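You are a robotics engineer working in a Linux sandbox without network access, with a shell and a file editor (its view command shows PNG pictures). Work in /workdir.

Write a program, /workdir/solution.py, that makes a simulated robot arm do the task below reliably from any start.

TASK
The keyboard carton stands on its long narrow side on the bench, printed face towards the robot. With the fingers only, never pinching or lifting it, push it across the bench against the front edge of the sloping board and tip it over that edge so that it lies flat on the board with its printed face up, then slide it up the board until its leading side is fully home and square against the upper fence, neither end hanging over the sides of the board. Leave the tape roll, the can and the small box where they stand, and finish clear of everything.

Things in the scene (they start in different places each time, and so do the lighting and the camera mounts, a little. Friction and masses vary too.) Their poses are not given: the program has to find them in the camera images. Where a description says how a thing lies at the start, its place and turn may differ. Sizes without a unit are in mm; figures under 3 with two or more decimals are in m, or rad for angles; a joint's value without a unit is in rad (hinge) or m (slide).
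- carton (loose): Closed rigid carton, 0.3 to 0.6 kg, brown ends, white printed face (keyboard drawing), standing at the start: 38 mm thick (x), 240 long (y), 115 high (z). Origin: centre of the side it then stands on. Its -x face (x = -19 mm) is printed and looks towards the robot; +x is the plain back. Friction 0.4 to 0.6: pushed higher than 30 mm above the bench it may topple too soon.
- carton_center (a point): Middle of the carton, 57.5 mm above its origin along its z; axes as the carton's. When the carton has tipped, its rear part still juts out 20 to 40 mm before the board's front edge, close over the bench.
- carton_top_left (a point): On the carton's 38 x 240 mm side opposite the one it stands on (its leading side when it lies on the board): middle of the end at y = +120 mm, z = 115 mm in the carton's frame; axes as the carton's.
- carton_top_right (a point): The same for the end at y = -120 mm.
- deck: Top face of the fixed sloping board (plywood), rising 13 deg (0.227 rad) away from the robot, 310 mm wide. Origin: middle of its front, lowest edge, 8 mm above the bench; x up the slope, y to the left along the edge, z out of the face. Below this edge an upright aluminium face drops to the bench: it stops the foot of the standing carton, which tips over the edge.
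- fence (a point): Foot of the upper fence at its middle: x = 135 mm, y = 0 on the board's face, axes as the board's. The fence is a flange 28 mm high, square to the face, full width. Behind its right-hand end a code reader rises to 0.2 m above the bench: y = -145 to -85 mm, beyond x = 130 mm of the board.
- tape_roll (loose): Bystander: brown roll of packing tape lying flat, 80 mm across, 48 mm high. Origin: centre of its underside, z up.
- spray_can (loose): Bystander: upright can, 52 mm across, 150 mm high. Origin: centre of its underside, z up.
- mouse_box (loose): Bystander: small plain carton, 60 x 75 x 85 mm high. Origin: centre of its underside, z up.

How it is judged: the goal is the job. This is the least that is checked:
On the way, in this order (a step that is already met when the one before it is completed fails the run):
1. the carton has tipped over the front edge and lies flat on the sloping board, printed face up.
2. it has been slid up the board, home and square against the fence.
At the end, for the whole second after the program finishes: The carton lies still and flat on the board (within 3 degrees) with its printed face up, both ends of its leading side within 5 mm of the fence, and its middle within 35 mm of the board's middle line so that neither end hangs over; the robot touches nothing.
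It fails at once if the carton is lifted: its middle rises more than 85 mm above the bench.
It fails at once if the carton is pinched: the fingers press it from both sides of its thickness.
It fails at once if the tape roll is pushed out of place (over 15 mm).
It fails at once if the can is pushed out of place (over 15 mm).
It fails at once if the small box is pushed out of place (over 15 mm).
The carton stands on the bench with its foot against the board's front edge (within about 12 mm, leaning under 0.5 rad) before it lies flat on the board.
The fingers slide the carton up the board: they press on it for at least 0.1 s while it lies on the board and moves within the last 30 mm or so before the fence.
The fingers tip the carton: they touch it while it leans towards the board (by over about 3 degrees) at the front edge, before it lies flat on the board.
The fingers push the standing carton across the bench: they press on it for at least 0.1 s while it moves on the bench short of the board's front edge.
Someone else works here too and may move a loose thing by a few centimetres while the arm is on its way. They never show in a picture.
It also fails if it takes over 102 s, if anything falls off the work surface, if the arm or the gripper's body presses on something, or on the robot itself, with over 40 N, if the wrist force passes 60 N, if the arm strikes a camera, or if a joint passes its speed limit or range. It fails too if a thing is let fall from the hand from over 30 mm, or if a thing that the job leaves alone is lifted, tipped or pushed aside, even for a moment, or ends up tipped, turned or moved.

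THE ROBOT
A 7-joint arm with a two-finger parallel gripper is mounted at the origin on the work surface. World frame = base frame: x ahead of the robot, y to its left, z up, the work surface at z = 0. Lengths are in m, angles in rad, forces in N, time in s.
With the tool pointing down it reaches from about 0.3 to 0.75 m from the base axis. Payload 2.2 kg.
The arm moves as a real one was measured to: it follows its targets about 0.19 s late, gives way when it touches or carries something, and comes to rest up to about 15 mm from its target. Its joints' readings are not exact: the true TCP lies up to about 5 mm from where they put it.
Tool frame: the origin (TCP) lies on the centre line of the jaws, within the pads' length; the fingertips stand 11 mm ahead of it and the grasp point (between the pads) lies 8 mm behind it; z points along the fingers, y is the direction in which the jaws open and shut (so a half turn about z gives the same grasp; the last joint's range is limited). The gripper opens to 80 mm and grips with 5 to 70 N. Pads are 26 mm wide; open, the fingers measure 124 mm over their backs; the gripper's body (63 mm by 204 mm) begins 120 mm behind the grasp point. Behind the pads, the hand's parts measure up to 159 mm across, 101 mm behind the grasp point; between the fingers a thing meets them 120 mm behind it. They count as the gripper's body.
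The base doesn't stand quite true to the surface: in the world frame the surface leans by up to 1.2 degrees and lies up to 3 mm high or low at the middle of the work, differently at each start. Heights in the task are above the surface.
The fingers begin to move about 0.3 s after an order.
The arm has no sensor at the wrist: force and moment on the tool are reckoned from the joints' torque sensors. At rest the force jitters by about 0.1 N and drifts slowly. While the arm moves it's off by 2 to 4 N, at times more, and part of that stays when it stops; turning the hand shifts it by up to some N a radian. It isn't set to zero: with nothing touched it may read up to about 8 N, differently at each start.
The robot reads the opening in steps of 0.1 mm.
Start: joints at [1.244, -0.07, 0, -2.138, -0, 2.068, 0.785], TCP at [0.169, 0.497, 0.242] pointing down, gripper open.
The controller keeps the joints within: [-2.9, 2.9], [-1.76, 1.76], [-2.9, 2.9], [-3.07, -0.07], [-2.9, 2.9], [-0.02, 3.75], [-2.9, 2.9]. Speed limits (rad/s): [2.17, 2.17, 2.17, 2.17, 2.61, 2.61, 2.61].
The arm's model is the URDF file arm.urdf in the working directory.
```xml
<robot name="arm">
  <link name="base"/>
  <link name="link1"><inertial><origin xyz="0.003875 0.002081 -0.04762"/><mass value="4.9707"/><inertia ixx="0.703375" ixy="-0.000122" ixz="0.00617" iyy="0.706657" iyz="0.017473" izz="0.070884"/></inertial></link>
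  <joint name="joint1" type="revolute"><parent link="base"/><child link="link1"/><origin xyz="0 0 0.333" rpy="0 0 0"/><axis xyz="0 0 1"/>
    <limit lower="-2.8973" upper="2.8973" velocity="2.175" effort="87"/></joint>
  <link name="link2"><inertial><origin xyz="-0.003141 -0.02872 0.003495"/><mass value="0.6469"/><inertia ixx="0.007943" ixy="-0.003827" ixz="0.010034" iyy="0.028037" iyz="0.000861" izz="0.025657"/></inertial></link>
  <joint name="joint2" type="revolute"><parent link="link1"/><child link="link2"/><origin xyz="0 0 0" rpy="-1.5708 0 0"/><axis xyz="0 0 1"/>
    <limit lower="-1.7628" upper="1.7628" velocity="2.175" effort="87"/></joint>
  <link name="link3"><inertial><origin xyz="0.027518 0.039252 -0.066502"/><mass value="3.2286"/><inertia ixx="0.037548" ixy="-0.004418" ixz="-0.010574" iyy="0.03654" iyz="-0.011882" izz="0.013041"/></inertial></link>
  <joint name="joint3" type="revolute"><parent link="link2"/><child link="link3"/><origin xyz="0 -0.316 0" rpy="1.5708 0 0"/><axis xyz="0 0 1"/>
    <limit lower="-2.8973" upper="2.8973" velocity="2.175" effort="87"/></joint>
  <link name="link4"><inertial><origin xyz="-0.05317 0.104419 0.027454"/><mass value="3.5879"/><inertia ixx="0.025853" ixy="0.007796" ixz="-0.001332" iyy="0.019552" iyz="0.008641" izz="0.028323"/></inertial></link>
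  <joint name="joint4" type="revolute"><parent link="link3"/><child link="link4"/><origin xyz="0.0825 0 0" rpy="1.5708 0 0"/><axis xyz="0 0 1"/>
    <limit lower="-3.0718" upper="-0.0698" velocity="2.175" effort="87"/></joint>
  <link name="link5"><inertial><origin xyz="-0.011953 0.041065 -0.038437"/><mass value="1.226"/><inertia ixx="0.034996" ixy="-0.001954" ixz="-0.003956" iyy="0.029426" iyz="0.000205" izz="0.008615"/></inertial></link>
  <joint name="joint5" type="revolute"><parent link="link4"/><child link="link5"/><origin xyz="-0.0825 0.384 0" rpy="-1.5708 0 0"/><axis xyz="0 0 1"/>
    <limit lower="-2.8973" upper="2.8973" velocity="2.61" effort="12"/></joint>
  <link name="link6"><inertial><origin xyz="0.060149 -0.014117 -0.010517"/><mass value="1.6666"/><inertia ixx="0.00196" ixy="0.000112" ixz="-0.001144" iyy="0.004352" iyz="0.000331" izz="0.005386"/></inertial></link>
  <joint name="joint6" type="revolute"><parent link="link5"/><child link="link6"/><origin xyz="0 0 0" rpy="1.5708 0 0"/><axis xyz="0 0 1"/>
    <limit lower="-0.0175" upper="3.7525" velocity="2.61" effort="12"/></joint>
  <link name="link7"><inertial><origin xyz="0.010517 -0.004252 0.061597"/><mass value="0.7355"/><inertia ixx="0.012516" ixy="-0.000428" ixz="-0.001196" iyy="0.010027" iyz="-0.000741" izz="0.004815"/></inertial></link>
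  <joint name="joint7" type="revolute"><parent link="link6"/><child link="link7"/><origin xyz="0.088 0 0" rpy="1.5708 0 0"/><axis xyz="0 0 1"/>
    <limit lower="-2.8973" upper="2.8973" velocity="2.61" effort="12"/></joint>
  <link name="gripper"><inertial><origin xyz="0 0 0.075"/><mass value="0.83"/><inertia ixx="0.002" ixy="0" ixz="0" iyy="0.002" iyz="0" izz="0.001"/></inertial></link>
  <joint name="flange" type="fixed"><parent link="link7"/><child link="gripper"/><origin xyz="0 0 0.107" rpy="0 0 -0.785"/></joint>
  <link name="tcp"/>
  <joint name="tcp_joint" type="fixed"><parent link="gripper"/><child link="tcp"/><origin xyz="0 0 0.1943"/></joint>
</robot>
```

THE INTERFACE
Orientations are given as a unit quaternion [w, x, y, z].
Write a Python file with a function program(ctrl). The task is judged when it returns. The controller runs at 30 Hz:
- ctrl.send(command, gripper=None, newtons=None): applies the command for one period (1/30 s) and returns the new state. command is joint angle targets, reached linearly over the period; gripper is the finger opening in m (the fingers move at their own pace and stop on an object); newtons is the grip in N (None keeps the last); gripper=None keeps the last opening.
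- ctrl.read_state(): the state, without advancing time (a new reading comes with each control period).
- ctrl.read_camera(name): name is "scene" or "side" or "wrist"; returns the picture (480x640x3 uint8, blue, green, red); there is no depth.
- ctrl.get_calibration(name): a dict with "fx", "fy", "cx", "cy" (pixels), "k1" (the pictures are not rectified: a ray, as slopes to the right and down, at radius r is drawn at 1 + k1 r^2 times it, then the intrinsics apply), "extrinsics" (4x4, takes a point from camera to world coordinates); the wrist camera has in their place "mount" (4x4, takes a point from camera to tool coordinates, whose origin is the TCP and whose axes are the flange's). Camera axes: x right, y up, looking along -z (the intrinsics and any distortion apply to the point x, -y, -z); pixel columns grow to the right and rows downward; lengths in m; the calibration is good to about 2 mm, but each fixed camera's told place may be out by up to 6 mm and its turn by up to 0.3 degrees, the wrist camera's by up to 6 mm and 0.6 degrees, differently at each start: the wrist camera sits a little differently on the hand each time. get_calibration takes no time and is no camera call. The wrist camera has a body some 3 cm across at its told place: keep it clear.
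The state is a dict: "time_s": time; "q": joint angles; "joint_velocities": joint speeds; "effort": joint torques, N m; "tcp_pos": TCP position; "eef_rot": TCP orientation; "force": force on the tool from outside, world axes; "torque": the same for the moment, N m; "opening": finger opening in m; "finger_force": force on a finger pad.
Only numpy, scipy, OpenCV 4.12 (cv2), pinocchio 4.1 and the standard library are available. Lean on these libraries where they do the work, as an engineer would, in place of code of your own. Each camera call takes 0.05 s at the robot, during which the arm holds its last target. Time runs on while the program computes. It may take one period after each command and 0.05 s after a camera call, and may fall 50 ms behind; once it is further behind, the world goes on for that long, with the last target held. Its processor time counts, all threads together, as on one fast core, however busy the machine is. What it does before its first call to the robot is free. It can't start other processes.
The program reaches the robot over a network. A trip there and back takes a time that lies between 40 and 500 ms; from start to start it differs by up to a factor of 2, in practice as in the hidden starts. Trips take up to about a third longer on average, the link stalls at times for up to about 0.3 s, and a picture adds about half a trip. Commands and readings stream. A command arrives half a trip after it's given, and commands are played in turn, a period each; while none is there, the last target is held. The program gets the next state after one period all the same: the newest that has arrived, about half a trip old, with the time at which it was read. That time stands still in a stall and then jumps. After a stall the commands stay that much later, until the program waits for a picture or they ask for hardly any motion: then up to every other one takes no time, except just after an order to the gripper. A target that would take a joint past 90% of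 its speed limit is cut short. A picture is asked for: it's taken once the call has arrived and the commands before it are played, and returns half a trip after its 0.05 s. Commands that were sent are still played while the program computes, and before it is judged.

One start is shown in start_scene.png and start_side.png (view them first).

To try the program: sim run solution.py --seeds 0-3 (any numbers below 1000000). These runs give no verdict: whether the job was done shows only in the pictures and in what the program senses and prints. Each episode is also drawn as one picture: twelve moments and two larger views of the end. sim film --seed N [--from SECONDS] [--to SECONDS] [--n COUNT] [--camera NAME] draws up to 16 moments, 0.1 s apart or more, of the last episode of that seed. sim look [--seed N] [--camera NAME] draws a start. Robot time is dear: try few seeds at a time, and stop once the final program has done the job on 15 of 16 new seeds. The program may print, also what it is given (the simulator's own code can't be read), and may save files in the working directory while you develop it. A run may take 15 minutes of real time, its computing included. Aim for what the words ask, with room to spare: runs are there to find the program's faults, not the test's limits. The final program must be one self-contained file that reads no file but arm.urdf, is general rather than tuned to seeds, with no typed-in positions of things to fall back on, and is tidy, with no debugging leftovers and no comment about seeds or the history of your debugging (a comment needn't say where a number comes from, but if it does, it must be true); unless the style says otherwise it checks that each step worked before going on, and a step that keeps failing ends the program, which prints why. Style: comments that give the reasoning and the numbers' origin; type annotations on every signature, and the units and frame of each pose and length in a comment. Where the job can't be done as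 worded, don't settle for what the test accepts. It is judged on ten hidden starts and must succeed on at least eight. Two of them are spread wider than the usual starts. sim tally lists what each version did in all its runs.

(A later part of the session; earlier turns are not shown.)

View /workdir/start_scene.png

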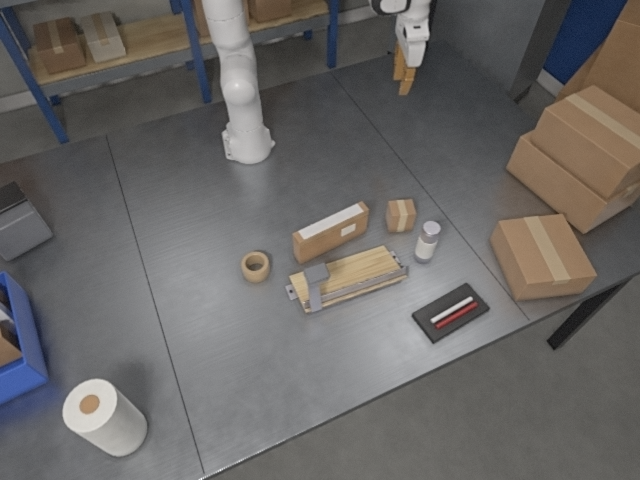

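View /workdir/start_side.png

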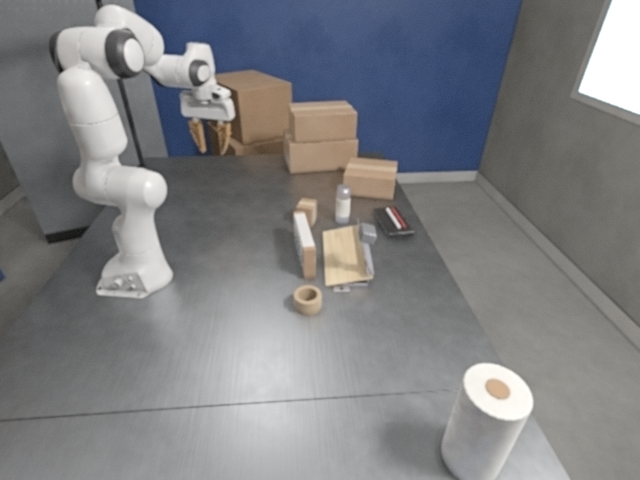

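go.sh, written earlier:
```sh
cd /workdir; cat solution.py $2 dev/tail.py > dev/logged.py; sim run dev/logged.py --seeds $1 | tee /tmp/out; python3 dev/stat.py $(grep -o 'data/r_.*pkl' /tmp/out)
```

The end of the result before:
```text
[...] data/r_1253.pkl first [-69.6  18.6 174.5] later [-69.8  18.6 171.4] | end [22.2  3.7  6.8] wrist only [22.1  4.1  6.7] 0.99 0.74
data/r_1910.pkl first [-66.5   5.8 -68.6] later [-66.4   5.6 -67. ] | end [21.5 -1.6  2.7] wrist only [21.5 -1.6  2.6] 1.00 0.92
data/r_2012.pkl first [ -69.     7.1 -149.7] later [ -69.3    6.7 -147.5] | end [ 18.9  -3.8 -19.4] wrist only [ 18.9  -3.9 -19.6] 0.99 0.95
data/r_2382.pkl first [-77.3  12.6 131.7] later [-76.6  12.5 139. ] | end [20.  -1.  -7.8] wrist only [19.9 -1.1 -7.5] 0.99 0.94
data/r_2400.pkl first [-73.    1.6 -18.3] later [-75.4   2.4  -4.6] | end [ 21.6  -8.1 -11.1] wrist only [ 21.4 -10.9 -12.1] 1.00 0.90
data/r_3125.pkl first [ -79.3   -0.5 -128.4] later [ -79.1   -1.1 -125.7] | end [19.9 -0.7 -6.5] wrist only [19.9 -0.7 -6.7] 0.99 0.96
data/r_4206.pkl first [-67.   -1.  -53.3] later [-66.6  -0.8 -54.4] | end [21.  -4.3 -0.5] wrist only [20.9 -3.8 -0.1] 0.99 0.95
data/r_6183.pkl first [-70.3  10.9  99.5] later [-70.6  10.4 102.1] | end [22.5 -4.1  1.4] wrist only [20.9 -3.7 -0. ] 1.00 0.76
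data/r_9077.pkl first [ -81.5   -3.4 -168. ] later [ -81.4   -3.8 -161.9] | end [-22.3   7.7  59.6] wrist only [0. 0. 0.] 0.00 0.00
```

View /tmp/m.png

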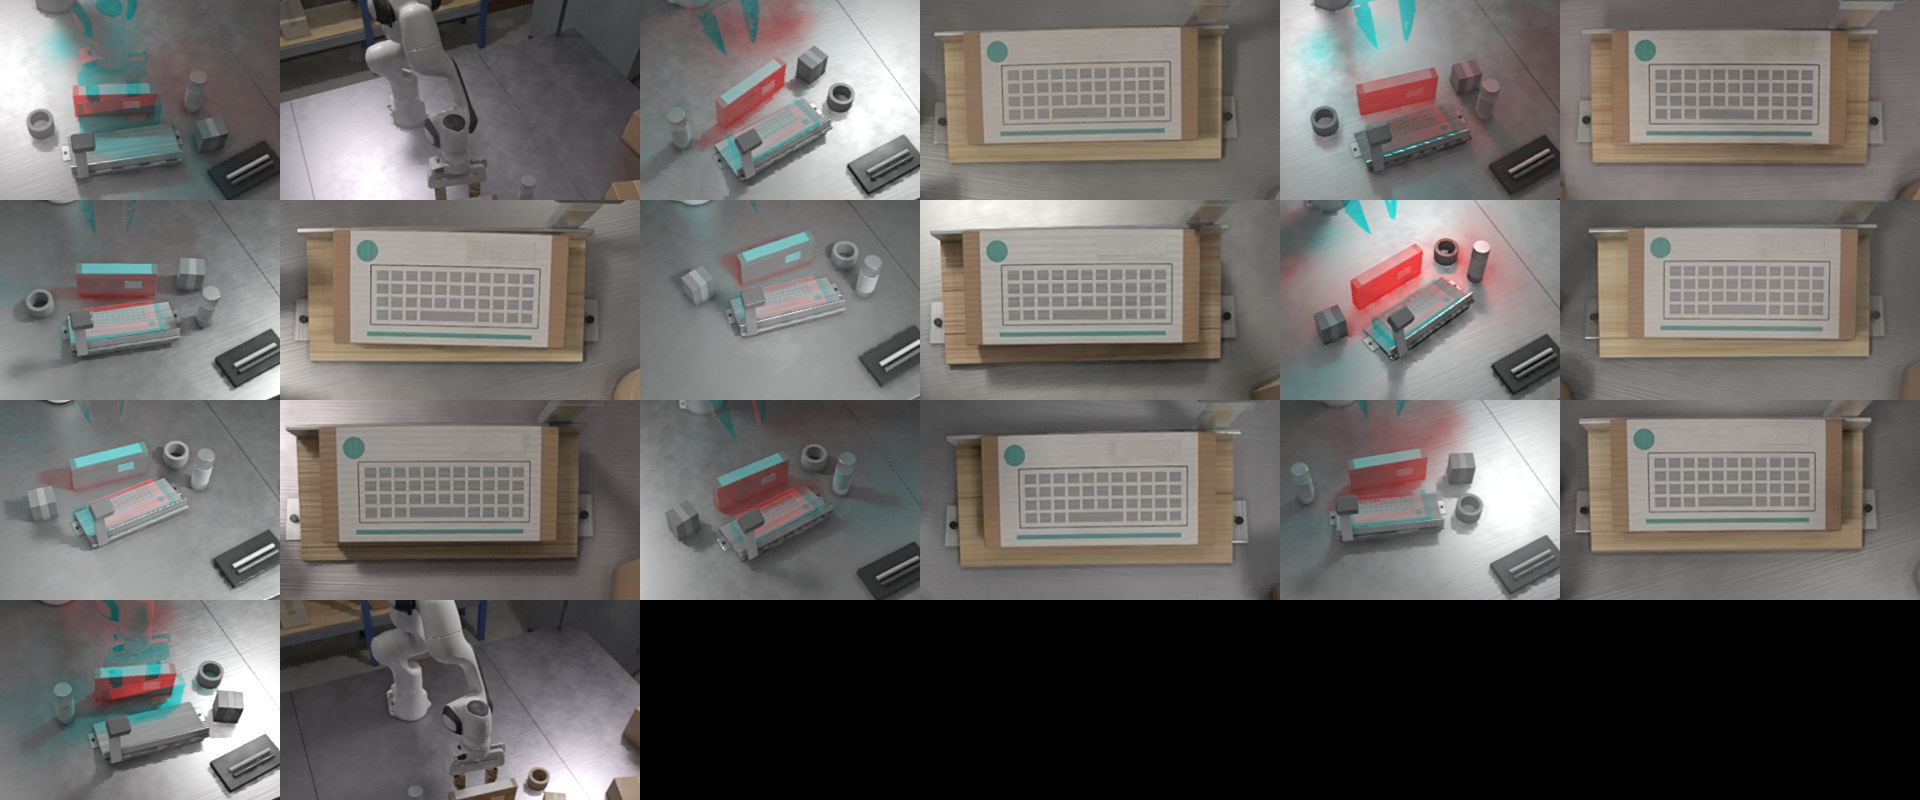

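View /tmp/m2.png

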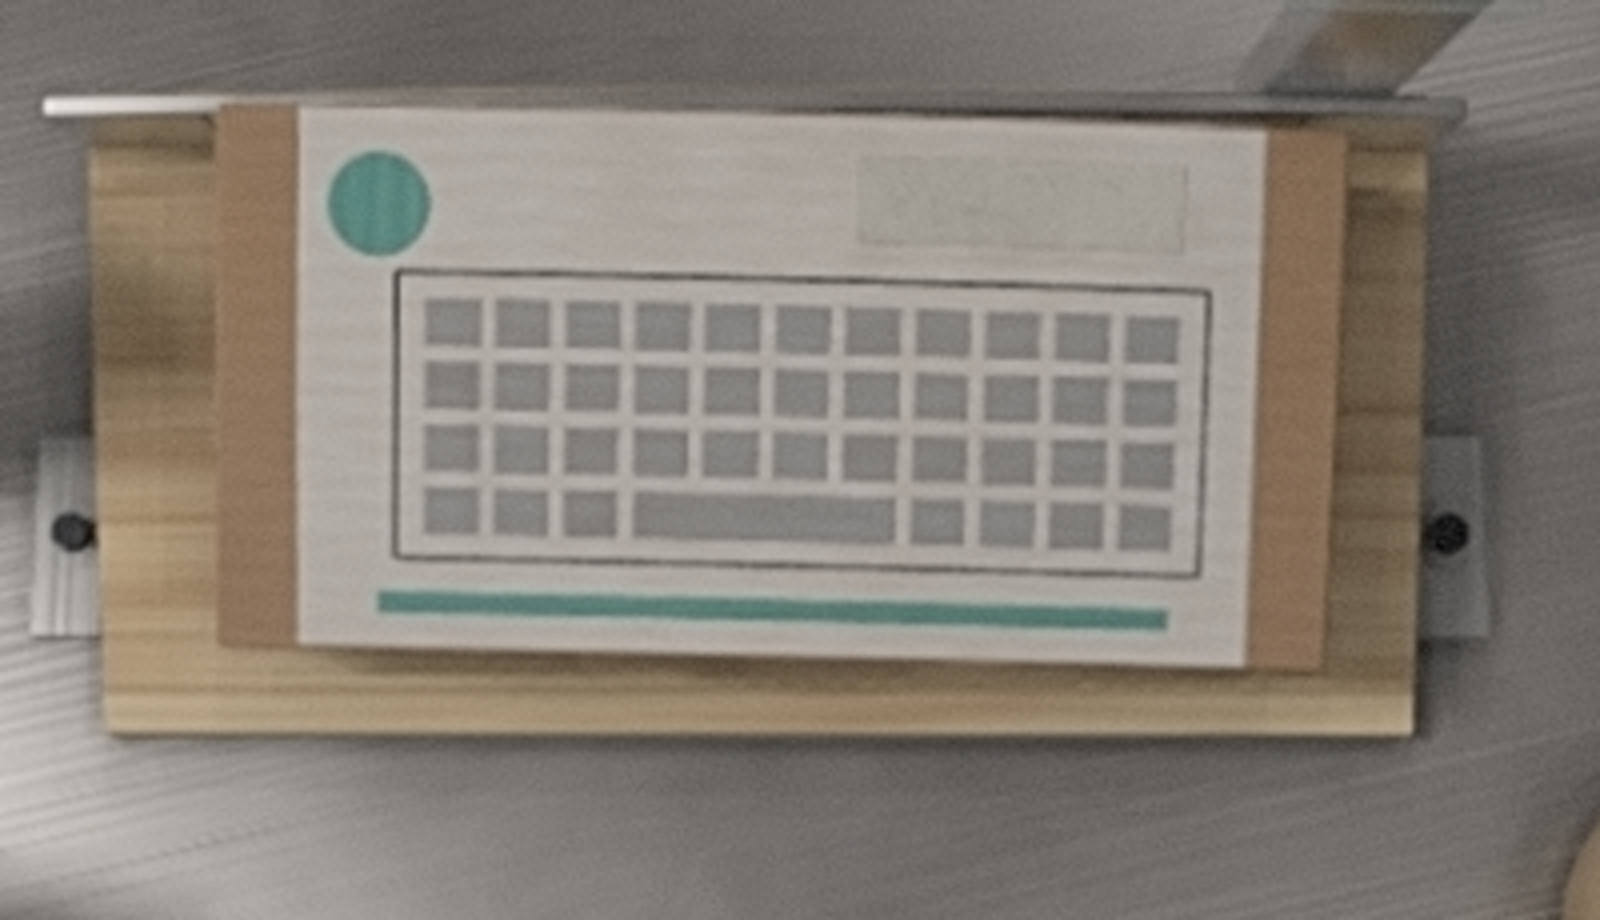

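```bash
cd /workdir; python3 dev/show.py 2012 6 38 45; python3 dev/show.py 2382 8 38 43 | tail -20
```

```text
[ 0.6 -5.   4.9  0.6 -4.6 -0.1] [-1.4 11.3  2.7 -0.9 -1.8  0.1]
[ 0.6 -5.   4.9  0.6 -4.6 -0.1] [-1.4 11.3  2.7 -0.9 -1.8  0.1]
[ 0.6 -5.   4.9  0.6 -4.6 -0.1] [-1.4 11.3  2.7 -0.9 -1.8  0.1]
[ 0.6 -5.   4.9  0.6 -4.6 -0.1] [-1.4 11.3  2.7 -0.9 -1.8  0.1]
[ 0.5  4.1 -2.  -0.1 11.3 -0.8] [-1.4 11.3  2.7 -0.9 -1.8  0.1]
[ 1.2  1.8 -1.9  1.1 -0.7  3.1] [-1.4 11.3  2.7 -0.9 -1.8  0.1]
38.0 [-39.1   6.3  24.4] [-51.    5.8  26.1] F [-2.7 -1.8 -2.4] b [5.9 0.9 0.1] r [ 3.1  0.2 -0.2]
38.2 [-35.1   6.3  24.4] [-49.5   6.   25.9] F [-2.5 -2.4 -3.3] b [ 5.9  0.9 -0.1] r [ 3.   0.2 -0.2]
38.5 [-31.1   6.3  24.4] [-44.2   6.7  26.7] F [-3.2 -2.4 -1.7] b [ 5.9  0.9 -0.5] r [ 3.  -0.1 -0.2]
38.6 [-27.1   6.3  24.4] [-39.9   7.1  26.8] F [-3.3 -1.3 -2.1] b [ 5.9  0.8 -0.9] r [ 3.  -0.3 -0.2]
38.9 [-23.1   5.7  25.2] [-35.6   7.5  26.4] F [-3.2 -0.7 -1.6] b [ 5.9  0.7 -1.2] r [ 2.9 -0.3 -0.3]
39.0 [-19.1   5.1  26.2] [-32.2   7.8  26.2] F [-3.  -0.9 -2.1] b [ 5.9  0.4 -1.6] r [ 2.8 -0.3 -0.3]
39.2 [-15.1   4.5  27.1] [-28.5   8.2  25.8] F [-3.2 -1.9 -2.6] b [ 5.9  0.1 -1.9] r [ 2.7 -0.3 -0.3]
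39.4 [-11.1   3.9  28. ] [-24.3   8.5  25.6] F [-2.5 -3.3 -2.7] b [ 5.9 -0.2 -2.1] r [ 2.5 -0.3 -0.3]
39.6 [-7.1  3.3 28.9] [-22.9   8.3  25.1] F [-4.5 -2.6 -2.3] b [ 5.9 -0.7 -2.1] r [ 2.4 -0.1 -0.2]
39.9 [-3.1  2.7 29.9] [-22.5   8.1  25.1] F [-7.8 -1.2 -1.2] b [ 5.9 -1.  -2. ] r [ 2.1  0.2 -0. ]
40.0 [ 0.9  2.1 30.8] [-22.2   8.   25.1] F [-9.5 -1.3 -0.2] b [ 5.9 -1.4 -2. ] r [2.  0.4 0.1]
40.2 [ 4.9  1.5 31.7] [-21.9   7.9  25.2] F [-9.5 -2.2  0.3] b [ 5.9 -1.8 -2. ] r [1.8 0.8 0.3]
40.4 [ 8.9  0.9 32.6] [-16.2   6.6  26.5] F [-8.2 -0.   0. ] b [ 5.9 -2.  -1.9] r [1.7 0.6 0.2]
40.6 [12.9  0.2 33.6] [-12.6   5.5  27.4] F [-9.7  0.2 -0.4] b [ 5.9 -2.3 -1.9] r [1.7 0.7 0.1]
40.8 [16.1  0.  33.9] [-9.   4.3 28.2] F [-8.7  0.6 -1.6] b [ 5.9 -2.5 -1.8] r [ 1.6  0.7 -0. ]
41.0 [18.5 -0.  33.9] [-4.3  2.9 29.2] F [-7.3 -0.5 -1.4] b [ 5.9 -2.6 -1.8] r [ 1.5  0.7 -0.1]
41.2 [20.9  0.  33.9] [-0.   1.6 30.1] F [-8.1 -0.1 -0.3] b [ 5.9 -2.5 -1.7] r [ 1.4  0.7 -0.1]
41.4 [23.3  0.  33.9] [ 3.7  0.6 30.9] F [-8.3 -0.9 -0.8] b [ 5.9 -2.4 -1.6] r [ 1.4  0.7 -0.2]
41.6 [25.7 -0.  33.9] [ 5.7  0.2 31.2] F [-8.7 -0.8 -1. ] b [ 5.9 -2.2 -1.5] r [ 1.3  0.8 -0.2]
41.9 [28.1  0.  33.9] [ 7.4 -0.1 31.5] F [-9.8 -1.5 -0.3] b [ 5.9 -2.  -1.4] r [ 1.3  0.8 -0.2]
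42.0 [30.5  0.  33.9] [ 9.2 -0.3 31.9] F [-10.4  -0.6   0.4] b [ 5.9 -1.8 -1.3] r [ 1.2  0.9 -0.2]
42.2 [32.9  0.  33.9] [11.  -0.5 32.2] F [-10.6  -1.6   1.1] b [ 5.9 -1.6 -1.1] r [ 1.2  0.9 -0.2]
42.4 [35.3  0.  33.9] [12.9 -0.6 32.5] F [-9.6 -1.3  2.1] b [ 5.9 -1.5 -0.9] r [ 1.1  0.9 -0.2]
42.6 [37.7  0.  33.9] [14.7 -0.8 32.6] F [-9.9 -1.7  3.2] b [ 5.9 -1.3 -0.7] r [ 1.1  1.  -0.3]
42.8 [40.1  0.  33.9] [14.9 -0.8 32.2] F [-11.9  -1.9   3.8] b [ 5.9 -1.2 -0.5] r [ 1.   1.2 -0.3]
43.0 [40.8 -0.  34. ] [14.9 -0.9 32.1] F [-13.4  -2.6   3.6] b [ 5.9 -1.1 -0.2] r [ 0.9  1.5 -0.3]
43.2 [30.  -0.  35.3] [15.  -0.9 32.1] F [-14.4  -2.6   3.7] b [ 5.9 -1.1 -0.2] r [ 0.8  1.7 -0.3]
43.4 [12.8 -0.  37.3] [15.2 -1.  32. ] F [-15.   -2.5   4.6] b [ 5.9 -1.1 -0.2] r [ 0.7  1.9 -0.3]
43.6 [-3.1 -0.  39.1] [15.2 -1.1 32. ] F [-15.9  -2.1   5.6] b [ 5.9 -1.1 -0.2] r [ 0.7  2.1 -0.3]
43.8 [-10.1  -0.   39.9] [15.2 -1.1 32. ] F [-14.9  -2.1   4.7] b [ 5.9 -1.1 -0.2] r [ 0.7  2.2 -0.3]
44.0 [-17.1  -0.   55.8] [14.8 -1.1 31.7] F [-6.7 -2.2  1.1] b [ 5.9 -1.1 -0.2] r [ 0.7  2.2 -0.3]
44.2 [-28.   -0.   80.3] [13.2 -0.4 30.7] F [-1.6 -1.4 -2.3] b [ 5.9 -1.1 -0.2] r [ 1.1  1.2 -0.2]
44.4 [-31.9  -0.   90.6] [ 5.4 -1.2 30. ] F [-2.2 -2.  -1.9] b [ 5.9 -1.1 -0.2] r [ 1.3  1.3 -0.1]
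44.6 [-44.3  -0.  127.6] [-0.1 -1.7 34.4] F [-1.3  0.  -3.5] b [ 5.9 -1.1 -0.2] r [ 1.5  2.2 -0.1]
44.8 [-62.4  -0.  181.9] [-2.7  0.2 49.9] F [-2.8 -1.3 -3. ] b [ 5.9 -1.1 -0.2] r [1.8 3.2 0.2]
[ 1.2  2.8  3.6  0.  -4.2  6.7] [-5.9  5.7  6.   0.8 -1.8  1.6]
38.0 [-3.1 -1.2 29.9] [-21.9  -1.9  25.5] F [-4.1 -3.8  0.4] b [ 2.3  1.3 -1.7] r [4.1 0.5 0.7]
38.3 [ 2.2 -0.8 31.1] [-18.1  -1.3  26.2] F [-4.9 -4.   1.5] b [ 2.3  1.1 -1.6] r [3.9 0.7 0.6]
38.5 [ 7.5 -0.5 32.3] [-13.3  -0.6  27.1] F [-5.  -5.6  1.2] b [ 2.3  0.9 -1.6] r [3.7 0.7 0.5]
38.8 [12.9 -0.1 33.6] [-8.5  0.3 28. ] F [-3.8 -5.3  3. ] b [ 2.3  0.5 -1.5] r [3.6 0.7 0.5]
39.1 [16.9 -0.  33.9] [-2.4  1.  29.5] F [-3.7 -3.6  0.8] b [ 2.3  0.1 -1.4] r [3.3 0.7 0.5]
39.3 [20.1  0.  33.9] [ 3.6  0.8 30.8] F [-4.8 -4.8 -0.1] b [ 2.3 -0.4 -1.2] r [3.1 0.6 0.5]
39.6 [23.3 -0.  33.9] [ 7.4  0.2 31.5] F [-5.3 -4.   1.7] b [ 2.3 -0.6 -1.1] r [2.9 0.6 0.6]
39.9 [26.5 -0.  33.9] [ 9.9 -0.1 32. ] F [-6.5 -4.1  2.7] b [ 2.3 -0.7 -0.9] r [2.8 0.6 0.6]
40.1 [29.7 -0.  33.9] [12.6 -0.2 32.5] F [-5.6 -3.7  2.8] b [ 2.3 -0.8 -0.7] r [2.8 0.6 0.5]
40.4 [32.9  0.  33.9] [13.7 -0.3 32.5] F [-6.5 -3.8  3.7] b [ 2.3 -0.7 -0.5] r [2.6 0.8 0.4]
40.7 [36.1 -0.  33.9] [13.8 -0.4 32.4] F [-8.2 -4.4  3.7] b [ 2.3 -0.7 -0.2] r [2.5 1.1 0.4]
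40.9 [39.3 -0.  33.9] [14.  -0.4 32.1] F [-9.5 -4.7  4. ] b [ 2.3 -0.6  0.2] r [2.4 1.4 0.4]
41.2 [41.9 -0.  34. ] [14.3 -0.5 31.7] F [-10.3  -5.7   4.9] b [ 2.3 -0.5  0.6] r [2.3 1.6 0.3]
41.5 [28.4 -0.  35.5] [14.4 -0.5 31.5] F [-12.   -5.8   6. ] b [ 2.3 -0.5  0.6] r [2.1 1.9 0.3]
41.7 [ 5.6 -0.  38.1] [14.3 -0.5 31.4] F [-12.4  -5.6   5.3] b [ 2.3 -0.5  0.6] r [2.1 2.1 0.3]
42.0 [-9.9 -0.  39.8] [13.9 -0.5 31.1] F [-3.7 -5.8  1.2] b [ 2.3 -0.5  0.6] r [2.1 2.  0.4]
42.3 [-17.8  -0.   55.8] [ 8.1 -0.1 30.4] F [ 0.4 -5.5  0.3] b [ 2.3 -0.5  0.6] r [2.6 1.2 0.3]
42.5 [-30.5  -0.   84.4] [-3.3 -1.  32.2] F [-0.  -4.9  0.2] b [ 2.3 -0.5  0.6] r [3.  1.2 0.3]
42.8 [-39.8  -0.  112.3] [-10.4   4.4  52.6] F [-0.4 -6.1 -1.2] b [ 2.3 -0.5  0.6] r [3.5 1.5 0.6]
```

```bash
cd /workdir; PYTHONPATH=dev python3 - <<'E'
from ed import r,between
r('''            if load > BUMP_FORCE or (stalled and load > force):
''','''            # The nose also stalls while it takes up the carton's friction, so a stall counts
            # only near the expected stop; twice the readings' error more counts anywhere.
            if load > force + 8.0 or (stalled and load > force and reached > end - 0.015):
''')
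r('''        """Move the nose straight to a world pose at a mean `speed` (m/s). A guarded move''','''        """Move the nose straight to a world pose at a mean `speed` (m/s). A guarded move''')
between("            try:\n                self.arm.move(self.at(x, y, LOW","        raise StepFailed(\"the fingers could",'''            with suppress(Bumped):
                self.arm.move(self.at(x, y, LOW_HEIGHT, lean), 0.08)
                self.arm.rest()
                if self.where(self.arm.nose())[2] < LOW_HEIGHT + BIAS_LIMIT:
                    return lean
            self.say("something is under the fingers: going up to look again")
            self.retreat(x, CLEAR_HEIGHT, 0.18)
''')
r("from dataclasses","from contextlib import suppress\nfrom dataclasses")
r('''for the low push."""
        self.arm.rest()
''','''for the low push."""
''')
r('''            planned, place = place, self.standing()
            if max(abs(behind(place) - x), abs(place[1] - planned[1])) > 0.008:
                continue
''','''            place = self.standing()
            if max(abs(behind(place) - x), abs(place[1] - y)) > 0.008:
                self.say("the carton has moved: aiming again")
                continue
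''')
r("= 3.5 N, so 6 N means the edge.","= 3.5 N, so twice that means the edge.")
r("0.035, 6.0)","0.040, 7.0)")
r('''            if lying is not None:
                return lying
            place = self.standing()
''','''            if lying is None:  # the close view is narrow: make sure from further off
                lying = self.look(self.overview(CHECK_HEIGHT), lying=True)
            if lying is not None:
                return lying
            place = self.standing()
            self.get_behind(place)
''')
r("STANDOFF = 0.035","CHECK_HEIGHT = 0.260  # the wrist camera sees the whole board\nSURVEY_HEIGHT = 0.380  # it sees the board and the bench before it\nSTANDOFF = 0.035")
r("self.overview(0.38 + ","self.overview(SURVEY_HEIGHT + ")
between("    def slide_home","    def run(",'''    def slide(self, place: Array, offset: float) -> bool:
        """Push the carton from `place` (deck frame) up to the fence, bearing `offset` (m)
        to the left of its middle, and lift the hand away; says if the fence was felt."""
        home, y = FENCE_X - HIGH, place[1]
        rear = min(place[0], home - 1e-3)
        # The nose bears 22 mm above the deck: below the fence's top, so the carton cannot
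        # rear up, and high enough for the fingertips to clear the bench and the edge.
        first, last = apply(DECK, [(rear, y + offset, 0.022),
                                   (home, centred(y, home - rear) + offset, 0.022)])
        start = first - (STANDOFF, 0.0, 0.0)
        lean = self.lean_for(start[0], start[1], SLIDE_LEAN)
        self.arm.move(self.at(start[0], start[1], TIP_HEIGHT + 0.01, lean), 0.15)
        # Sliding reads up to 7 N, and swinging the carton square about a corner that already
        # touches the fence takes about as much again.
        stopped = self.push([start, first, last], SLIDE_LEAN, 0.065, 16.0)
        self.arm.rest()  # the fingers must be out from under the carton's overhang to rise
        self.retreat(self.where(self.arm.aim)[0] - 0.02, TIP_HEIGHT, 0.10)
        return stopped

    def slide_home(self, place: Array) -> None:
        """Slide the carton from `place` (deck frame) until it is seen home and square."""
        offset = 0.0
        for _ in range(TRIES):
            stopped = self.slide(place, offset)
            place = self.look(self.overview(CHECK_HEIGHT), lying=True)
            if place is None:
                raise StepFailed("the carton no longer lies flat on the board")
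            skew = LONG * abs(np.sin(place[2]))  # m by which one end lags the other
            gap = FENCE_X - place[0] - HIGH + skew / 2  # m from that end to the fence
            if stopped and skew < 0.002 and gap < 0.003:
                if abs(place[1]) > (BOARD_WIDTH - LONG) / 2:
                    raise StepFailed("the carton is at the fence, but one end hangs over")
                return
            if self.ctrl.read_state()["time_s"] > LAST_SLIDE:
                break
            # Next time bear nearer the lagging end, for more leverage about the other.
            offset = 0.045 * np.sign(place[2]) if gap - skew < 0.005 else 0.0
        raise StepFailed("the carton does not come home and square against the fence")

''')
r("TRIES = 3\n","TRIES = 3\nLAST_SLIDE = 80.0  # s: a slide and its check take under 20 s, and the job must end by 102 s\n")
E
python3 - <<'E'
import sys,pickle; sys.path.insert(0,'/workdir')
from solution import *
D=pickle.load(open('/workdir/data/r_2012.pkl','rb')); n,im,s=D['shots'][0]
T=Tracker([View(n,im,D['cal'][n],tool_pose(s))])
print(T.locate([View(n,im*0+100,D['cal'][n],tool_pose(s))],False,False))
E
cat > dev/stress.py <<'E'

_c=centred
def centred(y,t): return _c(y+.018,t)-.018
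_s=Job.survey
Job.survey=lambda s:_s(s)+(0.02,-0.025,0)
_sh=Job.slide_home
def sh(s,p):
    _sh(s,p); p=s.look(s.pictures('scene','wrist'),True); s.slide(p,-.045); s.look(s.overview(CHECK_HEIGHT),True)
Job.slide_home=sh
E
bash dev/go.sh 2; bash dev/go.sh 9 dev/stress.py
```

```text
(array([0.002, 0.112, 0.59 ]), 0.0, 0.0)
seed 2: ran (66.88 s, 3.23 s of it while the program computed)
  peaks (forces smoothed over 0.04 s; joint_speed as a share of its limit): {'wrist_N': 20.95, 'joint_speed': 0.44}
  printed:
      7.1 s  board at [ 0.561 -0.016 -0.236] (world; m, m, rad), match 0.98; carton at [-0.069  0.006 -0.156] from it, match 0.84
      9.9 s  standing carton at x -69.0 mm, y 7.0 mm, -8.5 deg: match 0.98
     15.1 s  bench felt at -2.0 mm
     16.8 s  standing carton at x -69.3 mm, y 6.7 mm, -8.4 deg: match 0.99
     24.0 s  nose stopped at x -35.3 mm
     25.9 s  standing carton at x -16.5 mm, y 5.1 mm, 1.3 deg: match 0.99
     32.4 s  nose ran free at x 18.6 mm
     35.4 s  lying carton at x -23.2 mm, y 6.5 mm, 0.7 deg: match 0.96
     44.9 s  nose stopped at x 15.3 mm
     50.8 s  lying carton at x 19.9 mm, y -4.6 mm, -0.7 deg: match 1.00
     59.3 s  nose stopped at x 18.8 mm
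     65.4 s  lying carton at x 21.6 mm, y -5.3 mm, 0.2 deg: match 1.00
     65.4 s  done: the carton lies home against the fence
    data/r_2012.pkl
seed 2 drawn, picture: /workdir/pics/film_28_2.png
1 run
data/r_2012.pkl q4min -2.84 x -126..-35 z 16..19 lead 17 | x -47..3 z 80..95 lead 14 | x -63..15 z 22..33 lead 37 | x -22..19 z 31..37 lead 40
seed 9: ran (65.81 s, 3.71 s of it while the program computed)
  peaks (forces smoothed over 0.04 s; joint_speed as a share of its limit): {'wrist_N': 21.15, 'joint_speed': 0.42}
  printed:
      6.5 s  board at [0.598 0.    0.158] (world; m, m, rad), match 0.96; carton at [-0.069  0.018  0.171] from it, match 0.89
      9.2 s  standing carton at x -69.6 mm, y 18.5 mm, 10.0 deg: match 0.96
      9.2 s  the carton has moved: aiming again
     11.0 s  standing carton at x -69.5 mm, y 18.4 mm, 10.0 deg: match 0.96
     15.9 s  bench felt at -0.3 mm
     17.3 s  standing carton at x -69.7 mm, y 18.6 mm, 9.8 deg: match 0.98
     24.9 s  nose stopped at x -35.8 mm
     26.5 s  standing carton at x -17.4 mm, y 3.3 mm, 0.5 deg: match 0.89
     32.7 s  nose ran free at x 18.9 mm
     35.1 s  lying carton at x -20.1 mm, y 1.7 mm, 0.5 deg: match 0.94
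     44.3 s  nose stopped at x 17.1 mm
     49.6 s  lying carton at x 22.4 mm, y -10.0 mm, 0.2 deg: match 0.99
     50.8 s  lying carton at x 22.3 mm, y -10.2 mm, 0.2 deg: match 0.99
     58.9 s  nose stopped at x 17.0 mm
     64.4 s  lying carton at x 22.4 mm, y -9.9 mm, 0.2 deg: match 0.99
     64.4 s  done: the carton lies home against the fence
    data/r_1253.pkl
seed 9 drawn, picture: /workdir/pics/film_29_9.png
1 run
data/r_1253.pkl q4min -2.75 x -128..-36 z 15..19 lead 20 | x -45..9 z 84..94 lead 7 | x -59..17 z 23..32 lead 36 | x -21..17 z 33..38 lead 38
```

```bash
cd /workdir; PYTHONPATH=dev python3 - <<'E'
from ed import r,between
between("# A push may slant","SEEN =",'''# A push may slant (m sideways per m ahead) to centre the carton. On the bench the limit is
# the highest friction given, as a slip only costs some centring. The lying carton's middle
# is 57 mm ahead of fingers 40 mm to either side: it would slew round at 40 / 57 = 0.7.
PUSH_SLANT, SLIDE_SLANT = 0.6, 0.4
''')
r("centred(y, -THICK - face)","centred(y, PUSH_SLANT * (-THICK - face))")
r("centred(y, home - rear)","centred(y, SLIDE_SLANT * (home - rear))")
between("def centred","def program",'''def centred(y: float, most: float) -> float:
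    """Bring y (edge frame, m) towards the board's middle line by at `most` (m)."""
    return float(y - np.clip(y, -most, most))


''')
r('''    def locate(self, views: Sequence[View], lying: bool, survey: bool) ->''','''    def locate(self, views: Sequence[View], lying: bool,
               survey: bool) ->''')
r("right fits had over 0.8","right fits had over 0.75")
E
printf '\n_c=centred\ndef centred(y,t): return _c(y+.022,t)-.022\n' > dev/stress.py; bash dev/go.sh 7 dev/stress.py; awk 'length>100' solution.py; sed -n '/^# -* motion/,$p' solution.py
```

```text
seed 7: ran (49.2 s, 2.81 s of it while the program computed)
  peaks (forces smoothed over 0.04 s; joint_speed as a share of its limit): {'wrist_N': 17.77, 'joint_speed': 0.43}
  printed:
      6.3 s  board at [ 0.517  0.076 -0.156] (world; m, m, rad), match 0.97; carton at [-0.076  0.012  0.135] from it, match 0.97
      9.0 s  standing carton at x -77.3 mm, y 12.5 mm, 7.5 deg: match 0.97
     13.8 s  bench felt at 0.1 mm
     15.1 s  standing carton at x -76.5 mm, y 12.5 mm, 7.9 deg: match 0.96
     22.9 s  nose stopped at x -37.3 mm
     24.4 s  standing carton at x -19.1 mm, y -9.9 mm, 0.7 deg: match 0.97
     30.8 s  nose ran free at x 15.6 mm
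     33.1 s  lying carton at x -17.6 mm, y -9.4 mm, 0.5 deg: match 0.97
     42.4 s  nose stopped at x 14.7 mm
     47.8 s  lying carton at x 20.7 mm, y -21.8 mm, -0.1 deg: match 1.00
     47.8 s  done: the carton lies home against the fence
    data/r_2382.pkl
seed 7 drawn, picture: /workdir/pics/film_30_7.png
1 run
data/r_2382.pkl q4min -2.95 x -136..-37 z 16..18 lead 21 | x -54..4 z 80..94 lead 12 | x -60..15 z 24..32 lead 39
# ----------------------------------------------------------------------------- motion

PERIOD = 1 / 30
# The "nose" does the pushing: the point midway between the leading corners of the two
# fingertips (tool frame, m: half a 26 mm pad ahead, 11 mm beyond the TCP).
NOSE = make_pose((0.013, 0.0, 0.011))
TIP_CORNERS = grid((-0.013, 0.013), (-OPENING / 2, OPENING / 2), (0.011,))  # tool frame, m
# A command shows in the readings after 0.19 s of lag and a trip of up to 0.5 s. An
# integrator round such a delay is well damped up to a gain of about 0.6 / delay (1/s).
DELAY = 0.7
BIAS_GAIN = 0.6 / DELAY
BIAS_LIMIT = 0.020  # m: the arm rests up to 15 mm off its target
BUMP_FORCE = 16.0  # N: well above the readings' 2 to 4 N of error, well below the 40 N limit


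class Bumped(StepFailed):
    """The hand met something on a move that should have been free."""


class Arm:
    """Cartesian moves of the nose, with a bias that takes out the arm's resting error."""

    def __init__(self, ctrl: Any) -> None:
        self.model = pin.buildModelFromUrdf("arm.urdf")
        self.data, self.tcp = self.model.createData(), self.model.getFrameId("tcp")
        self.ctrl, self.state = ctrl, ctrl.read_state()
        self.joints = np.array(self.state["q"])  # last targets, rad
        self.aim = self.nose()  # world pose at which the nose should be
        self.bias = np.zeros(3)  # added to the aim's position; world, m
        self.fresh = False  # whether the last period brought a new reading

    def nose(self) -> Array:
        """World pose of the nose, by the joints' latest readings."""
        return tool_pose(self.state) @ NOSE

    def solve(self, nose: Array, margin: float) -> Optional[Array]:
        """Joints (rad) for a world pose of the nose; None unless `margin` (rad) inside
        their range.

        With the fingers low and leaning, the axes of joints 1, 3, 5 and 7 nearly meet, and
        holding the jaws exactly level would take wild swings of joints 3 and 5. So the hand
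        may roll a few degrees, while those two joints are damped and drawn towards zero.
        The weights (m per rad) come from a kinematic sweep over places of the board."""
        goal, joints = nose @ np.linalg.inv(NOSE), self.joints.copy()
        ahead = np.cross(goal[:3, 1], (0.0, 0.0, 1.0))  # the level axis of that roll
        weights = block_diag(np.eye(3), 0.3 * np.eye(3) - 0.24 * np.outer(ahead, ahead))
        pull, damping = 0.012 * np.eye(7)[[2, 4]], 0.03 * np.eye(7)[[2, 4]]
        for _ in range(100):
            jacobian = pin.computeFrameJacobian(self.model, self.data, joints, self.tcp,
                                                pin.LOCAL_WORLD_ALIGNED)
            pin.framesForwardKinematics(self.model, self.data, joints)
            now = self.data.oMf[self.tcp]
            error = np.r_[goal[:3, 3] - now.translation, pin.log3(goal[:3, :3] @ now.rotation.T)]
            change = np.linalg.lstsq(
                np.vstack([weights @ jacobian, pull, damping]),
                np.r_[weights @ error, -pull @ joints, damping @ (self.joints - joints)])[0]
            size = np.abs(change).max()
            if size < 1e-4:
                break
            joints += change * min(0.7, 0.2 / size)
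        room = np.minimum(joints - self.model.lowerPositionLimit,
                          self.model.upperPositionLimit - joints)
        return joints if room.min() > margin and np.linalg.norm(error[:3]) < 0.005 else None

    def step(self) -> None:
        """Command the aim and its bias for one period."""
        target = self.aim.copy()
        target[:3, 3] += self.bias
        joints = self.solve(target, 0.01)
        if joints is None:
            self.aim, self.bias = self.nose(), np.zeros(3)  # so that the arm can still withdraw
            raise StepFailed(f"the point {target[:3, 3].round(3)} is out of reach")
        before = self.state["time_s"]
        self.joints, self.state = joints, self.ctrl.send(joints)
        self.fresh = self.state["time_s"] > before

    def steer(self, wanted: Array) -> Array:
        """Integrate the nose's offset from a world pose into the bias; returns it (world, m)."""
        error = wanted[:3, 3] - self.nose()[:3, 3]
        if self.fresh:
            self.bias = np.clip(self.bias + BIAS_GAIN * PERIOD * error, -BIAS_LIMIT, BIAS_LIMIT)
        return error

    def move(self, goal: Array, speed: float, guarded: bool = True) -> None:
        """Move the nose straight to a world pose at a mean `speed` (m/s). A guarded move
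        feels for bumps; a move out of a contact is unguarded, so that it is never cut short."""
        start, unloaded = self.aim.copy(), self.state["force"]
        shift, turn = goal[:3, 3] - start[:3, 3], pin.log3(goal[:3, :3] @ start[:3, :3].T)
        # Turning at a mean 0.5 rad/s keeps the joints well under their speed limits.
        duration = max(np.linalg.norm(shift) / speed, np.linalg.norm(turn) / 0.5, 0.3)
        for share in np.linspace(0, 1, round(duration / PERIOD) + 1)[1:]:
            eased = share * share * (3 - 2 * share)
            self.aim[:3, 3] = start[:3, 3] + eased * shift
            self.aim[:3, :3] = pin.exp3(eased * turn) @ start[:3, :3]
            self.step()
            # Only growth counts: a force that falls away is the hand leaving a contact.
            force = self.state["force"]
            load = min(np.linalg.norm(force - unloaded), np.linalg.norm(force))
            if guarded and load > BUMP_FORCE:
                raise Bumped("the hand bumped into something")

    def rest(self) -> None:
        """Hold the aim until the readings show the arm at rest (2.5 s at most)."""
        for tick in range(round(2.5 / PERIOD)):
            self.step()
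            still = np.abs(self.state["joint_velocities"]).max() < 0.015  # rad/s
            if tick * PERIOD > DELAY and self.fresh and still:
                return

    def settle(self) -> None:
        """Come to rest, then work the nose's height to within 6 mm of its aim (2 s at most).
        What remains is mostly joint friction, which changes as soon as a stroke begins."""
        self.rest()
        for _ in range(round(2.0 / PERIOD)):
            if abs(self.steer(self.aim)[2]) < 0.006:
                return
            self.step()

    def stroke(self, path: Callable[[float], Array], progress: Callable[[Array], float],
               end: float, overrun: float, force: float) -> bool:
        """Follow a path until something holds the nose back with `force` (N); says if so.

        `progress` gives a world pose's coordinate along the stroke (m), and `path` the
        nose's world pose for such a coordinate. The stop is expected at `end`; the aim may
        go `overrun` (m) beyond it, as the soft arm only presses by trailing its target.
        The arm is steered across the path only, where the delay makes no false error."""
        along = progress(self.aim)
        heading = np.array([progress(make_pose(axis)) - progress(np.eye(4)) for axis in np.eye(3)])
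        unloaded = self.state["force"]
        trail: list[tuple[float, float, float]] = []  # time (s), progress (m), resistance (N)
        waited = 0.0
        while waited < DELAY + 0.3:
            # Creep where the stop is due: what is sent during the delay turns into force.
            along = min(along + (0.020 if along < end else 0.012) * PERIOD, end + overrun)
            waited += PERIOD * (along >= end + overrun)
            self.aim = path(along)
            self.step()
            if not self.fresh:
                continue
            now, reached = self.state["time_s"], progress(self.nose())
            self.steer(path(reached))
            trail.append((now, reached, float((unloaded - self.state["force"]) @ heading)))
            times, places, loads = np.array(trail[-15:]).T
            stalled = reached - np.interp(now - 0.3, times, places) < 0.0015  # under 5 mm/s
            load = np.median(loads[-3:])
            # The nose also stalls while it takes up the carton's friction, so a stall counts
            # only near the expected stop; twice the readings' error more counts anywhere.
            if load > force + 8.0 or (stalled and load > force and reached > end - 0.015):
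                return True
        return False


# ---------------------------------------------------------------------------- the job

TRIES = 3
LAST_SLIDE = 80.0  # s: a slide and its check take under 20 s, and the job must end by 102 s
# Heights of the nose above the bench (m).
PUSH_HEIGHT = 0.017  # between the 8 mm edge and the 30 mm at which the carton may topple
LOW_HEIGHT = 0.033  # clear of the bench before its height has been felt
TIP_HEIGHT = 0.085  # a long lever, with 30 mm in hand below the carton's top
CLEAR_HEIGHT = 0.170  # above the standing carton and the 150 mm can
CHECK_HEIGHT = 0.260  # the wrist camera sees the whole board
SURVEY_HEIGHT = 0.380  # it sees the board and the bench before it
STANDOFF = 0.035  # m from the carton where the fingers come down: twice the arm's error
# The fingers lean forward (rad) so that only their tips touch. The lying carton's rear
# side overhangs by the board's slope, so sliding needs more lean than that.
PUSH_LEAN, SLIDE_LEAN = 0.20, SLOPE + 0.08
# A push may slant (m sideways per m ahead) to centre the carton. On the bench the limit is
# the highest friction given, as a slip only costs some centring. The lying carton's middle
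# is 57 mm ahead of fingers 40 mm to either side: it would slew round at 40 / 57 = 0.7.
PUSH_SLANT, SLIDE_SLANT = 0.6, 0.4
SEEN = 0.5  # least share of agreeing edges; in sample pictures right fits had over 0.75


class Job:
    """The steps of the task. Positions are in the edge frame unless stated."""

    def __init__(self, ctrl: Any) -> None:
        self.ctrl, self.arm = ctrl, Arm(ctrl)
        self.tracker = Tracker(self.pictures("scene", "side"))
        self.bench = 0.0  # world height of the bench as the joints' readings put it, m

    def pictures(self, *names: str) -> list[View]:
        """Take a picture with each named camera; the arm must be at rest for the wrist's."""
        return [View(name, self.ctrl.read_camera(name), self.ctrl.get_calibration(name),
                     tool_pose(self.ctrl.read_state())) for name in names]

    def look(self, views: Sequence[View], lying: bool) -> Optional[Array]:
        """The carton's place (deck frame if lying), or None if it is not seen that way up."""
        place, agreed, _ = self.tracker.locate(views, lying, survey=False)
        self.say(f"{'lying' if lying else 'standing'} carton at x {place[0] * 1e3:.1f} mm, "
                 f"y {place[1] * 1e3:.1f} mm, {np.degrees(place[2]):.1f} deg: match {agreed:.2f}")
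        return place if agreed > SEEN else None

    def standing(self) -> Array:
        """The standing carton's place, by the scene camera, from which the arm hides little."""
        for _ in range(TRIES):
            place = self.look(self.pictures("scene"), lying=False)
            if place is not None:
                return place
        raise StepFailed("the carton is not seen standing before the board")

    def say(self, text: str) -> None:
        """Print a line of progress with the time."""
        print(f"{self.ctrl.read_state()['time_s']:5.1f} s  {text}")

    def frame(self) -> Array:
        """World pose of the edge frame."""
        return make_pose((0.0, 0.0, self.bench)) @ place_pose(self.tracker.board)

    def at(self, x: float, y: float, z: float, lean: float) -> Array:
        """World pose of the nose at a point (m), square to the board, leaning by `lean` (rad)."""
        return self.frame() @ make_pose((x, y, z), pitch=-lean, roll=np.pi)

    def where(self, pose: Array) -> Array:
        """Position (m) of a world pose."""
        return (np.linalg.inv(self.frame()) @ pose)[:3, 3]

    def lean_for(self, x: float, y: float, wanted: float) -> float:
        """The most lean up to `wanted` (rad) that the elbow's range allows over a spot (m)."""
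        for lean in np.linspace(wanted, 0.0, 9):
            if all(self.arm.solve(self.at(x, y, z, lean), 0.05) is not None
                   for z in (0.0, TIP_HEIGHT, CLEAR_HEIGHT)):
                return float(lean)
        raise StepFailed("the arm cannot get behind the carton")

    def retreat(self, x: float, z: float, speed: float) -> None:
        """Draw the nose off to an x and z (m) at `speed` (m/s), keeping its y and its lean."""
        goal = self.arm.aim.copy()
        goal[:3, 3] = apply(self.frame(), (x, self.where(goal)[1], z))
        self.arm.move(goal, speed, guarded=False)

    def push(self, corners: Sequence[Sequence[float]], lean: float, overrun: float,
             force: float) -> bool:
        """Stroke through points (m) of rising x, as Arm.stroke does, leaning by as much of
        `lean` (rad) as the arm can; then draw back. Returns whether the nose was stopped."""
        waypoints = np.array([(x, y, z, self.lean_for(x, y, lean)) for x, y, z in corners])

        def path(x: float) -> Array:
            """World pose of the nose at x (m); level and straight beyond the last point."""
            return self.at(x, *(np.interp(x, waypoints[:, 0], col) for col in waypoints.T[1:]))

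        self.arm.move(path(waypoints[0, 0]), 0.08)
        self.arm.settle()
        stopped = self.arm.stroke(path, lambda pose: self.where(pose)[0], waypoints[-1, 0],
                                  overrun, force)
        reached = self.where(self.arm.nose())[0]
        self.say(f"nose {'stopped' if stopped else 'ran free'} at x {reached * 1e3:.1f} mm")
        # Joint friction makes the nose sag by some 6 mm when it backs off.
        self.retreat(reached - 0.025, self.where(self.arm.aim)[2] + 0.006, 0.06)
        return stopped

    def overview(self, height: float) -> list[View]:
        """Pictures with the nose at `height` (m), where the wrist camera sees the board
        beyond its own fingertips."""
        self.arm.move(self.at(-0.34 * height, 0.0, height, 0.40), 0.20)
        self.arm.rest()
        return self.pictures("scene", "wrist")

    def survey(self) -> Array:
        """Fix the board's place and the cameras' trims; returns the standing carton's place."""
        for attempt in range(TRIES):
            views = self.overview(SURVEY_HEIGHT + 0.03 * attempt)
            place, carton, board = self.tracker.locate(views, lying=False, survey=True)
            self.say(f"board at {self.tracker.board.round(3)} (world; m, m, rad), match "
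                     f"{board:.2f}; carton at {place.round(3)} from it, match {carton:.2f}")
            if min(carton, board) > SEEN:
                return place
            self.tracker = Tracker(views)
        raise StepFailed("the board and the standing carton were not found")

    def get_behind(self, place: Array) -> float:
        """Lower the fingers behind the standing carton; returns their lean (rad). Someone
        may move the carton meanwhile, so it is sighted again just before going down."""
        for _ in range(TRIES + 1):
            x, y = behind(place), place[1]
            lean = self.lean_for(x, y, PUSH_LEAN)
            self.arm.move(self.at(x, y, CLEAR_HEIGHT, lean), 0.18)
            self.arm.rest()
            place = self.standing()
            if max(abs(behind(place) - x), abs(place[1] - y)) > 0.008:
                self.say("the carton has moved: aiming again")
                continue
            with suppress(Bumped):
                self.arm.move(self.at(x, y, LOW_HEIGHT, lean), 0.08)
                self.arm.rest()
                if self.where(self.arm.nose())[2] < LOW_HEIGHT + BIAS_LIMIT:
                    return lean
            self.say("something is under the fingers: going up to look again")
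            self.retreat(x, CLEAR_HEIGHT, 0.18)
        raise StepFailed("the fingers could not be lowered behind the carton")

    def touch_bench(self, lean: float) -> None:
        """Feel for the bench below the fingers, which lean by `lean` (rad). Its tilt and
        height and the joints' error add up to 10 mm, too much for the low push."""
        x, y, _ = self.where(self.arm.aim)
        felt = self.arm.stroke(lambda depth: self.at(x, y, -depth, lean),
                               lambda pose: -self.where(pose)[2], -0.012, 0.045, 4.0)
        level = apply(tool_pose(self.arm.state), TIP_CORNERS)[:, 2].min()
        if not felt or abs(level) > 0.015:
            raise StepFailed("the bench was not felt where it should be")
        self.bench = float(level)
        self.say(f"bench felt at {self.bench * 1e3:.1f} mm")
        self.retreat(x, LOW_HEIGHT, 0.06)

    def push_to_edge(self) -> Array:
        """Push the standing carton to the front edge, centring it; returns its place."""
        place = self.standing()
        for _ in range(TRIES):
            start, face, y = behind(place), min(place[0] - THICK / 2, -THICK - 1e-3), place[1]
            corners = [(start, y, PUSH_HEIGHT), (face, y, PUSH_HEIGHT),
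                       (-THICK, centred(y, PUSH_SLANT * (-THICK - face)), PUSH_HEIGHT)]
            # Sliding takes at most 0.6 * 0.6 kg * g = 3.5 N, so twice that means the edge.
            stopped = self.push(corners, PUSH_LEAN, 0.040, 7.0)
            place = self.standing()
            gap = -place[0] - THICK / 2 + LONG / 2 * abs(np.sin(place[2]))  # at the worse end
            # The scene camera resolves 3 mm a pixel; a felt stop earns it more leeway.
            if gap < (0.009 if stopped else 0.005):
                return place
        raise StepFailed("the carton's foot does not come against the board's front edge")

    def tip(self, place: Array) -> Array:
        """Tip the carton at `place` over the edge; returns its place in the deck frame."""
        for attempt in range(TRIES):
            # The nose follows a spot on the print round the edge, so that it does not rub.
            # The carton is in balance at atan(19 / 49.5) = 0.37 rad; the arc goes well past.
            angles = np.linspace(0.0, 0.65 + 0.1 * attempt, 8)
            lever, y = TIP_HEIGHT - EDGE_HEIGHT, place[1]
            arc = [(lever * np.sin(a) - THICK * np.cos(a), y,
                    EDGE_HEIGHT + lever * np.cos(a) + THICK * np.sin(a)) for a in angles]
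            start = min(place[0] - THICK / 2, -THICK) - 0.020
            self.push([(start, y, TIP_HEIGHT)] + arc, PUSH_LEAN, 0.0, 12.0)
            self.arm.rest()
            lying = self.look(self.pictures("scene", "wrist"), lying=True)
            if lying is None:  # the close view is narrow: make sure from further off
                lying = self.look(self.overview(CHECK_HEIGHT), lying=True)
            if lying is not None:
                return lying
            place = self.standing()
            self.get_behind(place)
        raise StepFailed("the carton does not tip onto the board")

    def slide(self, place: Array, offset: float) -> bool:
        """Push the carton from `place` (deck frame) up to the fence, bearing `offset` (m)
        to the left of its middle, and lift the hand away; says if the fence was felt."""
        home, y = FENCE_X - HIGH, place[1]
        rear = min(place[0], home - 1e-3)
        # The nose bears 22 mm above the deck: below the fence's top, so the carton cannot
        # rear up, and high enough for the fingertips to clear the bench and the edge.
        first, last = apply(DECK, [(rear, y + offset, 0.022),
                                   (home, centred(y, SLIDE_SLANT * (home - rear)) + offset, 0.022)])
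        start = first - (STANDOFF, 0.0, 0.0)
        lean = self.lean_for(start[0], start[1], SLIDE_LEAN)
        self.arm.move(self.at(start[0], start[1], TIP_HEIGHT + 0.01, lean), 0.15)
        # Sliding reads up to 7 N, and swinging the carton square about a corner that already
        # touches the fence takes about as much again.
        stopped = self.push([start, first, last], SLIDE_LEAN, 0.065, 16.0)
        self.arm.rest()  # the fingers must be out from under the carton's overhang to rise
        self.retreat(self.where(self.arm.aim)[0] - 0.02, TIP_HEIGHT, 0.10)
        return stopped

    def slide_home(self, place: Array) -> None:
        """Slide the carton from `place` (deck frame) until it is seen home and square."""
        offset = 0.0
        for _ in range(TRIES):
            stopped = self.slide(place, offset)
            place = self.look(self.overview(CHECK_HEIGHT), lying=True)
            if place is None:
                raise StepFailed("the carton no longer lies flat on the board")
            skew = LONG * abs(np.sin(place[2]))  # m by which one end lags the other
            gap = FENCE_X - place[0] - HIGH + skew / 2  # m from that end to the fence
            if stopped and skew < 0.002 and gap < 0.003:
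                if abs(place[1]) > (BOARD_WIDTH - LONG) / 2:
                    raise StepFailed("the carton is at the fence, but one end hangs over")
                return
            if self.ctrl.read_state()["time_s"] > LAST_SLIDE:
                break
            # Next time bear nearer the lagging end, for more leverage about the other.
            offset = 0.045 * np.sign(place[2]) if gap - skew < 0.005 else 0.0
        raise StepFailed("the carton does not come home and square against the fence")

    def run(self) -> None:
        """Do the steps in turn; the last one ends with the hand high above the board."""
        place = self.survey()
        lean = self.get_behind(place)
        self.touch_bench(lean)
        place = self.push_to_edge()
        place = self.tip(place)
        self.slide_home(place)

    def withdraw(self) -> None:
        """After a failure, lift the hand straight up, clear of everything."""
        x, _, z = self.where(self.arm.nose())
        self.retreat(x, max(z, CLEAR_HEIGHT), 0.08)
        self.arm.rest()


def behind(place: Array) -> float:
    """The x (edge frame, m) at which both fingers are a standoff behind a standing carton."""
    return float(place[0] - THICK / 2 - OPENING / 2 * abs(np.tan(place[2])) - STANDOFF)


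def centred(y: float, most: float) -> float:
    """Bring y (edge frame, m) towards the board's middle line by at `most` (m)."""
    return float(y - np.clip(y, -most, most))


def program(ctrl: Any) -> None:
    """Entry point: do the job, or say why not."""
    job = Job(ctrl)
    try:
        job.run()
        job.say("done: the carton lies home against the fence")
    except StepFailed as failure:
        job.say(f"stopped: {failure}")
        job.withdraw()
```

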